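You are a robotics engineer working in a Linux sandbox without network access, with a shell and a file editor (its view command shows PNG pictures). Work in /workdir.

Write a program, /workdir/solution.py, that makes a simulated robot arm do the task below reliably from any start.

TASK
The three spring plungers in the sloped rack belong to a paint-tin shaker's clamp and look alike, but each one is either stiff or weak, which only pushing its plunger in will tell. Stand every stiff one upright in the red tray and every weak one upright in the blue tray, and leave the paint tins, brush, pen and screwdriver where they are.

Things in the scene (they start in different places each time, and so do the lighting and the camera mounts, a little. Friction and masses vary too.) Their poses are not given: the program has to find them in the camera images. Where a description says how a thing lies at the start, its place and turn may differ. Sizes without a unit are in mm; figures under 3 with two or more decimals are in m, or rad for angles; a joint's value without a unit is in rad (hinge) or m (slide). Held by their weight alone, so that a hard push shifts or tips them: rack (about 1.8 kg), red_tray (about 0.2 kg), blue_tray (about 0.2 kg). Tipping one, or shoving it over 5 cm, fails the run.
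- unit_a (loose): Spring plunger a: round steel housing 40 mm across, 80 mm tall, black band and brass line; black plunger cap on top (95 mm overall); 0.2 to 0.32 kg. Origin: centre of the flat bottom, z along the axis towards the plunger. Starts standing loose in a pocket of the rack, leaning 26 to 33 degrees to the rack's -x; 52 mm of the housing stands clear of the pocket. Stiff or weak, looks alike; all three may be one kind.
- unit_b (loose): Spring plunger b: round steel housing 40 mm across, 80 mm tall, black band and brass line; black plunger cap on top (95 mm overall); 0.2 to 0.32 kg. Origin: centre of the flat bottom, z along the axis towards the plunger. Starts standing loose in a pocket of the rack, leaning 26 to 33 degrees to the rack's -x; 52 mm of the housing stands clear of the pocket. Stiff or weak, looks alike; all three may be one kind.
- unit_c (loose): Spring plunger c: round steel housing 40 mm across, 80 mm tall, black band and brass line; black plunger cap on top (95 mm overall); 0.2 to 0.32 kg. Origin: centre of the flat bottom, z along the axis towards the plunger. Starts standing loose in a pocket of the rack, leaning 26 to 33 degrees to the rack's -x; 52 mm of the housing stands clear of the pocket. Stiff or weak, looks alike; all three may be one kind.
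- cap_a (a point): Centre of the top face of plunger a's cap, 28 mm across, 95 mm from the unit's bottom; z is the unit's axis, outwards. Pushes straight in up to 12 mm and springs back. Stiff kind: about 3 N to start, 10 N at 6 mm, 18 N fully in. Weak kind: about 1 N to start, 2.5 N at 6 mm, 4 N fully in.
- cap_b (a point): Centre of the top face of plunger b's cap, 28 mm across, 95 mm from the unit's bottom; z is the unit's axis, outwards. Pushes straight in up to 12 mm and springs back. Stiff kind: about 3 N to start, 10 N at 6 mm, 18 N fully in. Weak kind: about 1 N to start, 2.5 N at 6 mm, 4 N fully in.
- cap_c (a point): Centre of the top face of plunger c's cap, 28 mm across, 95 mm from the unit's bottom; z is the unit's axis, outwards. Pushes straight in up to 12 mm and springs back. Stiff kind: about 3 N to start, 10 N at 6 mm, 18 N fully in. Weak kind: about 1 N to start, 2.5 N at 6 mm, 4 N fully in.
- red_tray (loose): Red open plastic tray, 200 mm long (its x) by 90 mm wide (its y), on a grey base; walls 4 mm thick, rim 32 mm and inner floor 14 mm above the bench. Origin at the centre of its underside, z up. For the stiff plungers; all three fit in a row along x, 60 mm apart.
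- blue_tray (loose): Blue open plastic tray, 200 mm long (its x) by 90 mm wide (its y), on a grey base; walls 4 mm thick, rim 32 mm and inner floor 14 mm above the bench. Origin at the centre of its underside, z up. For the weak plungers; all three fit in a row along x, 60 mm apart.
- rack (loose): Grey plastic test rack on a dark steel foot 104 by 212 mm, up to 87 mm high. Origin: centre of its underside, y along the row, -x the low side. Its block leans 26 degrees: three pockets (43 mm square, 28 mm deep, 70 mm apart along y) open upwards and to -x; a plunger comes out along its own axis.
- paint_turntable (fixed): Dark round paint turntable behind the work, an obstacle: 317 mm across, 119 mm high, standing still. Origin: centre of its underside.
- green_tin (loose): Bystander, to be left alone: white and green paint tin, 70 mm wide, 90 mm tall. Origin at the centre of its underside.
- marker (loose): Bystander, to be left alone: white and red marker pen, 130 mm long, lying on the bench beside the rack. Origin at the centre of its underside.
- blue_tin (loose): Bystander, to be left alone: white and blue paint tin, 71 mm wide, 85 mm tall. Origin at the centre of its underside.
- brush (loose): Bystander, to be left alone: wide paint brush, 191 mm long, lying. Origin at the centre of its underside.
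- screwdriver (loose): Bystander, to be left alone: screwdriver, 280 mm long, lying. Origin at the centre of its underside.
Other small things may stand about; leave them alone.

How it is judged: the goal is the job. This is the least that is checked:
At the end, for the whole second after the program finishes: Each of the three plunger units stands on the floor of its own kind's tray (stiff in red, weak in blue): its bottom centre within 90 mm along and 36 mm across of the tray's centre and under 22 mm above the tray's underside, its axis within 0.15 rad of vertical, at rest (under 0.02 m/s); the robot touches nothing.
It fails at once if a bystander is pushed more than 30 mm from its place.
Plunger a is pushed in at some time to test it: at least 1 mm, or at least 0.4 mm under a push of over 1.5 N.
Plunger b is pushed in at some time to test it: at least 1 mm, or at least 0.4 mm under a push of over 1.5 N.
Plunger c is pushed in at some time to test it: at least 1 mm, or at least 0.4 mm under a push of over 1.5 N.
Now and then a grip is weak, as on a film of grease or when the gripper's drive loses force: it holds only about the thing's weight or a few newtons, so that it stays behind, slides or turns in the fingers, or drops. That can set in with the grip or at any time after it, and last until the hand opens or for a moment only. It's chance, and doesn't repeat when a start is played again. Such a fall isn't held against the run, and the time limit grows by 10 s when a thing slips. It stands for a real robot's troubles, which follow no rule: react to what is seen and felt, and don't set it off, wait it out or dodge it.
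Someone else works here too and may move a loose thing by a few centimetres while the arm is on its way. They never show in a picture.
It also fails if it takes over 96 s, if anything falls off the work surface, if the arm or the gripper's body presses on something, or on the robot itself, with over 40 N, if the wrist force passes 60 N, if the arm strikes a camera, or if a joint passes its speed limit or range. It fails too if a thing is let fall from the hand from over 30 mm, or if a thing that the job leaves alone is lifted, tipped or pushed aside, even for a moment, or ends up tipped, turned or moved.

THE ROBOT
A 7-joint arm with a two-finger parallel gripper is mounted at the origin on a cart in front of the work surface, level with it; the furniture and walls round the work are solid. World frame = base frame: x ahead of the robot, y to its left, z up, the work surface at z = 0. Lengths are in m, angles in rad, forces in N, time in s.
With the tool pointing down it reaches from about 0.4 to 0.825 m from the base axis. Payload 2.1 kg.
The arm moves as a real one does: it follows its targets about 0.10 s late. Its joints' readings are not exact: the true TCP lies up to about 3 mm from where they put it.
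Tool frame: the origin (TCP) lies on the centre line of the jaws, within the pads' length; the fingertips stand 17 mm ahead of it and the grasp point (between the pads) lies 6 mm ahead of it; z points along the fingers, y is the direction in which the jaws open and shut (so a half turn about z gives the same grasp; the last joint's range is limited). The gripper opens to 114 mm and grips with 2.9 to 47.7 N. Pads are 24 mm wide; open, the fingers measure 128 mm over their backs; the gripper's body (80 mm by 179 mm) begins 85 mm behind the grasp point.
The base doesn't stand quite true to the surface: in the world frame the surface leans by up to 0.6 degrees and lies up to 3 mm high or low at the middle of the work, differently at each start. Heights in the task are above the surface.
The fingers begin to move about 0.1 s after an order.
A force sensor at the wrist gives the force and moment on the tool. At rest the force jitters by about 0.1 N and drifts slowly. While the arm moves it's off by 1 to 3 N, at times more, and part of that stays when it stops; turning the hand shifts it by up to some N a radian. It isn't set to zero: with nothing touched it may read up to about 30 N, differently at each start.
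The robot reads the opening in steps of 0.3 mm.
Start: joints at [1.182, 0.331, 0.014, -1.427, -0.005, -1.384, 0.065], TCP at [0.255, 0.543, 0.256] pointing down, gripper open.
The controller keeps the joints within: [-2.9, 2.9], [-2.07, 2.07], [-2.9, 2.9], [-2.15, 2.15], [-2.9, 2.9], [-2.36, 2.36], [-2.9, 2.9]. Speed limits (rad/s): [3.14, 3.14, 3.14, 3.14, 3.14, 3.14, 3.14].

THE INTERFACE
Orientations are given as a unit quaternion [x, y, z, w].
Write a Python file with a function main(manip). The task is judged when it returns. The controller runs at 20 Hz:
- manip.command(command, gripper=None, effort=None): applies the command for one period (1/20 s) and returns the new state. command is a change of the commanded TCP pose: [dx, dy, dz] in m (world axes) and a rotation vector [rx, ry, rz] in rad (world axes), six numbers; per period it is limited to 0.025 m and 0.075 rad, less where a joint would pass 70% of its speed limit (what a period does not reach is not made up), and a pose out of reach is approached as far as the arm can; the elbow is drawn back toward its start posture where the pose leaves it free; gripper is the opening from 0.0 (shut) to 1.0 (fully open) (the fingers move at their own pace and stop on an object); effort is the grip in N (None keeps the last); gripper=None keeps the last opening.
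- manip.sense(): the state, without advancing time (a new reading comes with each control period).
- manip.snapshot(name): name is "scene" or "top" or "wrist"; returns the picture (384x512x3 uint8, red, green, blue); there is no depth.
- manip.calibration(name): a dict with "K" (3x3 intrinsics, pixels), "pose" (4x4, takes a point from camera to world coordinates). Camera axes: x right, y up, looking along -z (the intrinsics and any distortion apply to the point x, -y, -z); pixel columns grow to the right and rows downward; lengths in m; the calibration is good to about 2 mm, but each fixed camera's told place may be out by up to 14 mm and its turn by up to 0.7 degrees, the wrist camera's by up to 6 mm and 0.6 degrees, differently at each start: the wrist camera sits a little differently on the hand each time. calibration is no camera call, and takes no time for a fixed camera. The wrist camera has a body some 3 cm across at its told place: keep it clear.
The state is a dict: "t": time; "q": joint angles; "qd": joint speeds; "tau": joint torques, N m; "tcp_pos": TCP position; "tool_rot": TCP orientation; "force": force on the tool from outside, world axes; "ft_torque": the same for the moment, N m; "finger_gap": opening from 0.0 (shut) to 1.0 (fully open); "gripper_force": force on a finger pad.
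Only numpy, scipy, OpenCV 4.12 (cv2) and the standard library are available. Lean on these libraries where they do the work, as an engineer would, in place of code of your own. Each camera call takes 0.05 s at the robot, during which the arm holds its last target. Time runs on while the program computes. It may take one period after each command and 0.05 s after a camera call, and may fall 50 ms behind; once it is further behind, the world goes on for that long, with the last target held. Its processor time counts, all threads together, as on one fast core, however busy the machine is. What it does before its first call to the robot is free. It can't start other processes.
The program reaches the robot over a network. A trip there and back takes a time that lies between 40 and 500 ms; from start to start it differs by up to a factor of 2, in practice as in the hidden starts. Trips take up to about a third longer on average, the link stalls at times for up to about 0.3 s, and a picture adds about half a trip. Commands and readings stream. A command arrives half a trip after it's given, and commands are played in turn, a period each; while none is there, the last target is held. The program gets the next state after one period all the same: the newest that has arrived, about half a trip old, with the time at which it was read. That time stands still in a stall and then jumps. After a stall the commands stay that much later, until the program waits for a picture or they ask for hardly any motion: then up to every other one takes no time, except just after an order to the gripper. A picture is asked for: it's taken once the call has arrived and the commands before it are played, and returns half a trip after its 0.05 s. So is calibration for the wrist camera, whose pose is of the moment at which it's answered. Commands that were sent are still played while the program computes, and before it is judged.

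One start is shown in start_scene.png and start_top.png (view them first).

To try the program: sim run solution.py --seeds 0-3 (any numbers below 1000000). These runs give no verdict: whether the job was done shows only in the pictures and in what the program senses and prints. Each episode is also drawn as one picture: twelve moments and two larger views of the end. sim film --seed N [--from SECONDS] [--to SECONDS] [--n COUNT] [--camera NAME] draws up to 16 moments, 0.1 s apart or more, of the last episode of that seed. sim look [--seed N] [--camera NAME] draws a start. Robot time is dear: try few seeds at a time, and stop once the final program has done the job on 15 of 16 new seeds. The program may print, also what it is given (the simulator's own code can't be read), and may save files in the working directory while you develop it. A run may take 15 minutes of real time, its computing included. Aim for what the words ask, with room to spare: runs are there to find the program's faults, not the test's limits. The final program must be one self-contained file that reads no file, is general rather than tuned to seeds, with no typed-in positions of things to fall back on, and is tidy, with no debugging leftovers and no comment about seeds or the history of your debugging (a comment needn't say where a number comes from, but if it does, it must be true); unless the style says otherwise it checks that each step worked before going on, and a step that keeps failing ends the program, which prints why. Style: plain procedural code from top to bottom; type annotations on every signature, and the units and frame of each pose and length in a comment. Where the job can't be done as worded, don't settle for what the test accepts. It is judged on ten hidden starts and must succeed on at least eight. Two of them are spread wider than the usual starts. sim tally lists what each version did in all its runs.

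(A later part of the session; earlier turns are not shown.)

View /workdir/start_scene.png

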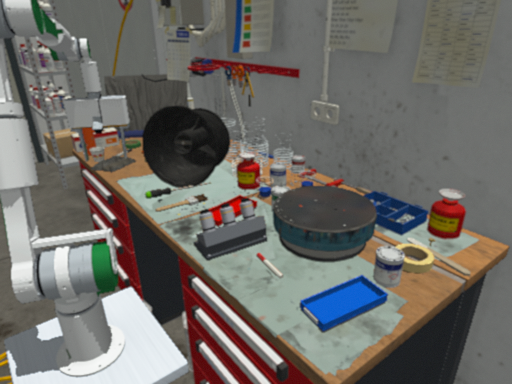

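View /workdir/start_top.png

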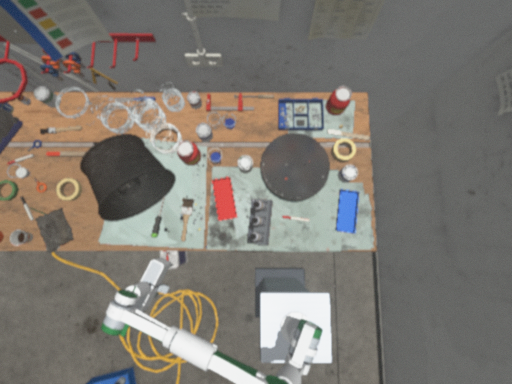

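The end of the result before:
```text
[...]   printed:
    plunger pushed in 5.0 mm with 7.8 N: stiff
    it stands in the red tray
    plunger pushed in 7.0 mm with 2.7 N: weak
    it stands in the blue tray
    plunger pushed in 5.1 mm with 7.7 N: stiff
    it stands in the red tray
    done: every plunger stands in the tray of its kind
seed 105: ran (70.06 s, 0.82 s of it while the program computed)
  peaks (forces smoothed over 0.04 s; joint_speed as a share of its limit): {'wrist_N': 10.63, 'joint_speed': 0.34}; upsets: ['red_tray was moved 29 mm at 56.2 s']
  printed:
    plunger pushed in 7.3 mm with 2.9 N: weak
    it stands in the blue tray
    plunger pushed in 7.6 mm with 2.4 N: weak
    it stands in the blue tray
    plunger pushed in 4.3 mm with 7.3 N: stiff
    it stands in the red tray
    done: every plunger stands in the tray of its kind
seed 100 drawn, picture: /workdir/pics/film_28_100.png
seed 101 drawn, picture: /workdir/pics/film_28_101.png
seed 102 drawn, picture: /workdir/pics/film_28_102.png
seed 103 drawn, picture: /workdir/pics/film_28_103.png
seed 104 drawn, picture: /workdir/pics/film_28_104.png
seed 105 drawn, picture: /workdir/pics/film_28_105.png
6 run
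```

```bash
cd /workdir; sim run solution.py --seeds 106-115; cat > ends.py <<'E'
import cv2,glob,sys,numpy as np
out=[]
for s in sys.argv[1:]:
    im=cv2.imread(sorted(glob.glob('pics/film_*_%s.png'%s),key=lambda f:int(f.split('_')[1]))[-1])
    a=cv2.resize(im[675:,:600],(360,270));b=cv2.resize(im[830:1000,800:1070],(429,270),interpolation=cv2.INTER_CUBIC)
    out.append(cv2.putText(np.hstack([a,b]),s,(5,40),0,.8,(0,255,255),2))
cv2.imwrite('m.png',np.vstack([np.hstack(out[i:i+2]) for i in range(0,len(out),2)]))
E
python3 ends.py $(seq 100 107); cp m.png m1.png; python3 ends.py $(seq 108 115)
```

View /workdir/m1.png

View /workdir/m.png

```text
seed 106: ran (70.33 s, 0.82 s of it while the program computed)
  peaks (forces smoothed over 0.04 s; joint_speed as a share of its limit): {'wrist_N': 18.1, 'joint_speed': 0.34}
  printed:
    plunger pushed in 7.5 mm with 2.8 N: weak
    it stands in the blue tray
    plunger pushed in 7.1 mm with 2.9 N: weak
    it stands in the blue tray
    plunger pushed in 6.8 mm with 2.8 N: weak
    it stands in the blue tray
    done: every plunger stands in the tray of its kind
seed 107: ran (60.95 s, 0.72 s of it while the program computed)
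  peaks (forces smoothed over 0.04 s; joint_speed as a share of its limit): {'wrist_N': 10.3, 'joint_speed': 0.26}
  printed:
    plunger pushed in 5.2 mm with 8.4 N: stiff
    it stands in the red tray
    plunger pushed in 4.5 mm with 7.8 N: stiff
    it stands in the red tray
    plunger pushed in 4.6 mm with 7.2 N: stiff
    it stands in the red tray
    done: every plunger stands in the tray of its kind
seed 108: ran (67.29 s, 0.77 s of it while the program computed)
  peaks (forces smoothed over 0.04 s; joint_speed as a share of its limit): {'wrist_N': 18.76, 'joint_speed': 0.3}; upsets: ['red_tray was moved 27 mm at 32.7 s']
  printed:
    plunger pushed in 6.3 mm with 2.8 N: weak
    it stands in the blue tray
    plunger pushed in 4.8 mm with 8.1 N: stiff
    it stands in the red tray
    plunger pushed in 9.4 mm with 3.7 N: weak
    it stands in the blue tray
    done: every plunger stands in the tray of its kind
seed 109: ran (58.03 s, 0.83 s of it while the program computed)
  peaks (forces smoothed over 0.04 s; joint_speed as a share of its limit): {'wrist_N': 8.21, 'joint_speed': 0.25}
  printed:
    plunger pushed in 5.2 mm with 8.6 N: stiff
    it stands in the red tray
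    plunger pushed in 5.0 mm with 8.1 N: stiff
    it stands in the red tray
    plunger pushed in 3.9 mm with 7.1 N: stiff
    it stands in the red tray
    done: every plunger stands in the tray of its kind
seed 110: ran (59.73 s, 0.93 s of it while the program computed)
  peaks (forces smoothed over 0.04 s; joint_speed as a share of its limit): {'wrist_N': 10.24, 'joint_speed': 0.2}
  printed:
    plunger pushed in 7.2 mm with 3.1 N: weak
    it stands in the blue tray
    plunger pushed in 7.1 mm with 3.1 N: weak
    it stands in the blue tray
    plunger pushed in 7.9 mm with 3.3 N: weak
    it stands in the blue tray
    done: every plunger stands in the tray of its kind
seed 111: ran (63.48 s, 0.66 s of it while the program computed)
  peaks (forces smoothed over 0.04 s; joint_speed as a share of its limit): {'wrist_N': 8.68, 'joint_speed': 0.28}
  printed:
    plunger pushed in 5.2 mm with 8.4 N: stiff
    it stands in the red tray
    plunger pushed in 4.9 mm with 7.9 N: stiff
    it stands in the red tray
    plunger pushed in 4.5 mm with 8.2 N: stiff
    no firm grip: letting go to grip again
    it stands in the red tray
    done: every plunger stands in the tray of its kind
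seed 112: ran (66.11 s, 0.74 s of it while the program computed)
  peaks (forces smoothed over 0.04 s; joint_speed as a share of its limit): {'wrist_N': 17.81, 'joint_speed': 0.37}
  printed:
    plunger pushed in 7.8 mm with 2.5 N: weak
    it stands in the blue tray
    plunger pushed in 4.9 mm with 8.1 N: stiff
    it stands in the red tray
    plunger pushed in 7.9 mm with 2.6 N: weak
    it stands in the blue tray
    done: every plunger stands in the tray of its kind
seed 113: ran (66.09 s, 0.93 s of it while the program computed)
  peaks (forces smoothed over 0.04 s; joint_speed as a share of its limit): {'wrist_N': 9.68, 'joint_speed': 0.42}
  printed:
    plunger pushed in 7.4 mm with 2.6 N: weak
    it stands in the blue tray
    plunger pushed in 5.3 mm with 8.7 N: stiff
    it stands in the red tray
    plunger pushed in 4.5 mm with 8.0 N: stiff
    it stands in the red tray
    done: every plunger stands in the tray of its kind
seed 114: ran (59.94 s, 1.16 s of it while the program computed)
  peaks (forces smoothed over 0.04 s; joint_speed as a share of its limit): {'wrist_N': 10.61, 'joint_speed': 0.31}
  printed:
    plunger pushed in 7.9 mm with 2.9 N: weak
    it stands in the blue tray
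    plunger pushed in 7.5 mm with 2.6 N: weak
    it stands in the blue tray
    plunger pushed in 7.6 mm with 2.0 N: weak
    it stands in the blue tray
    done: every plunger stands in the tray of its kind
seed 115: ran (67.12 s, 0.72 s of it while the program computed)
  peaks (forces smoothed over 0.04 s; joint_speed as a share of its limit): {'wrist_N': 15.72, 'joint_speed': 0.32}
  printed:
    plunger pushed in 5.2 mm with 8.9 N: stiff
    it stands in the red tray
    plunger pushed in 8.6 mm with 3.4 N: weak
    it stands in the blue tray
    plunger pushed in 5.0 mm with 7.6 N: stiff
    it stands in the red tray
    done: every plunger stands in the tray of its kind
seed 106 drawn, picture: /workdir/pics/film_38_106.png
seed 107 drawn, picture: /workdir/pics/film_38_107.png
seed 108 drawn, picture: /workdir/pics/film_38_108.png
seed 109 drawn, picture: /workdir/pics/film_38_109.png
seed 110 drawn, picture: /workdir/pics/film_38_110.png
seed 111 drawn, picture: /workdir/pics/film_38_111.png
seed 112 drawn, picture: /workdir/pics/film_38_112.png
seed 113 drawn, picture: /workdir/pics/film_38_113.png
seed 114 drawn, picture: /workdir/pics/film_38_114.png
seed 115 drawn, picture: /workdir/pics/film_38_115.png
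10 run
```

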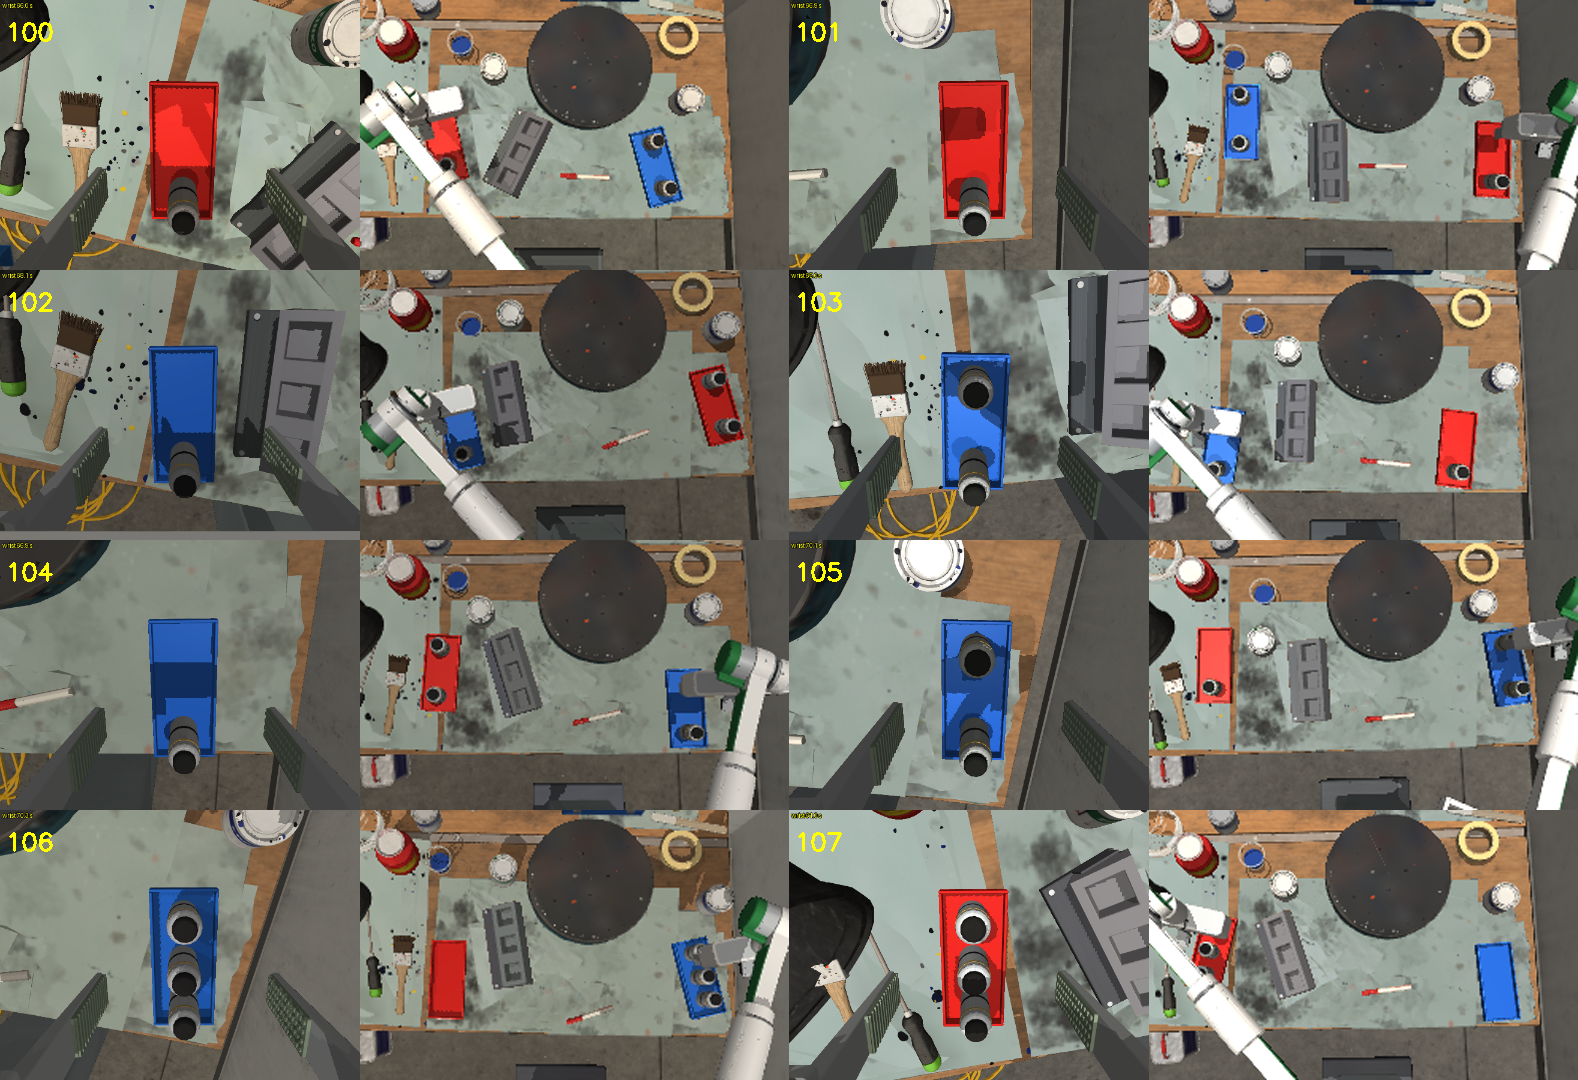

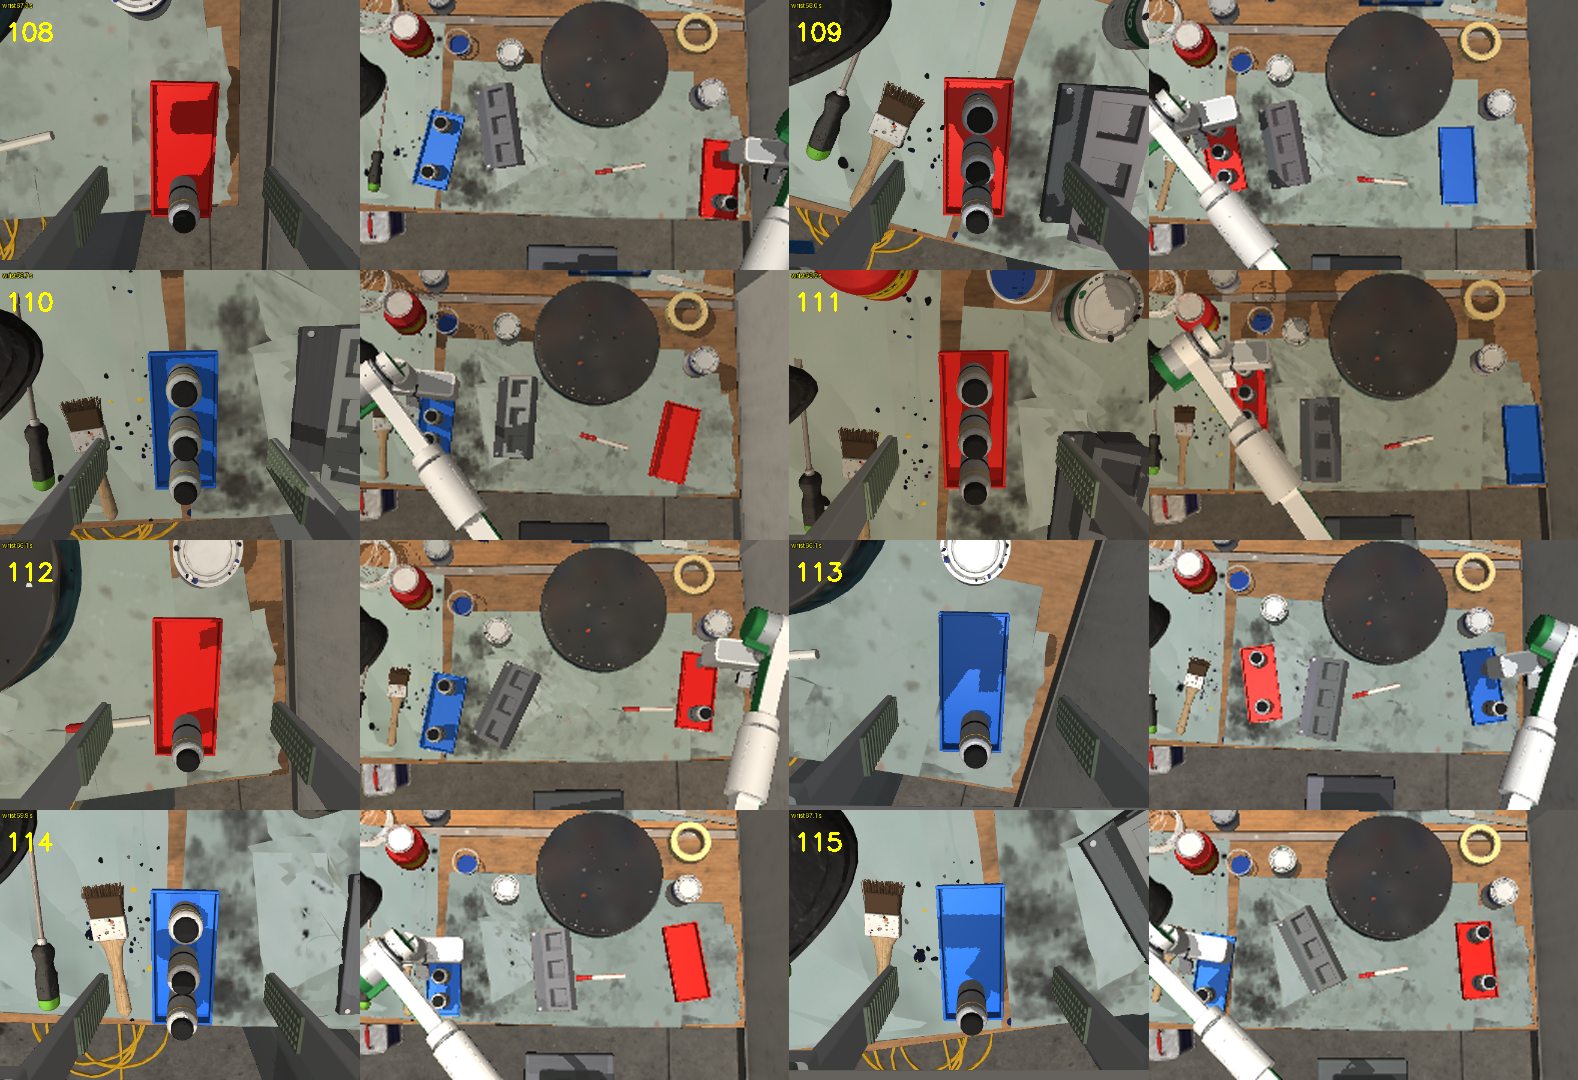

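```bash
cd /workdir; sim tally | tail -25; grep -n -i "dbg\|seed\|open(\|pickle\|tmp" solution.py; python3 - <<'E'
import ast
t=ast.parse(open('/workdir/solution.py').read())
print([f.name for f in ast.walk(t) if isinstance(f,ast.FunctionDef) and (f.returns is None or any(a.annotation is None for a in f.args.args))])
E
mkdir -p dev && mv a?.py t*.py p?.py ba.py kin.py off.py rect.py pics.py ends.py v1.py dbg.py dev.py *.txt *.sh *.pkl m*.png rec dev/; ls
```

```text
version 1, p0.py: 1 runs, on seeds 0; peak wrist force 0 N, highest fall 0 mm, largest shift of a thing to be left alone 0 mm
version 2, p1.py: 1 runs, on seeds 0; peak wrist force 2 N, highest fall 0 mm, largest shift of a thing to be left alone 0 mm
version 3, dev.py: 1 runs, on seeds 0; peak wrist force 17 N, highest fall 0 mm, largest shift of a thing to be left alone 3 mm
version 4, dev.py: 1 runs, on seeds 1; peak wrist force 8 N, highest fall 788 mm, largest shift of a thing to be left alone 39 mm
version 5, dev.py: 4 runs, on seeds 2-5; peak wrist force 20 N, highest fall 6 mm, largest shift of a thing to be left alone 2 mm
version 6, dev.py: 4 runs, on seeds 4-7; peak wrist force 22 N, highest fall 0 mm, largest shift of a thing to be left alone 0 mm
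version 7, dev.py: 3 runs, on seeds 8-10; peak wrist force 9 N, highest fall 829 mm, largest shift of a thing to be left alone 42 mm
version 8, dev.py: 3 runs, on seeds 10-12; peak wrist force 8 N, highest fall 886 mm, largest shift of a thing to be left alone 103 mm
version 9, dev.py: 3 runs, on seeds 12-14; peak wrist force 38 N, highest fall 646 mm, largest shift of a thing to be left alone 982 mm
version 10, dev.py: 1 runs, on seeds 0; peak wrist force 24 N, highest fall 0 mm, largest shift of a thing to be left alone 0 mm
version 11, solution.py as it stands: 16 runs, on seeds 100-115; peak wrist force 24 N, highest fall 0 mm, largest shift of a thing to be left alone 1 mm
[]
dev
pics
solution.py
start_scene.png
start_top.png
```

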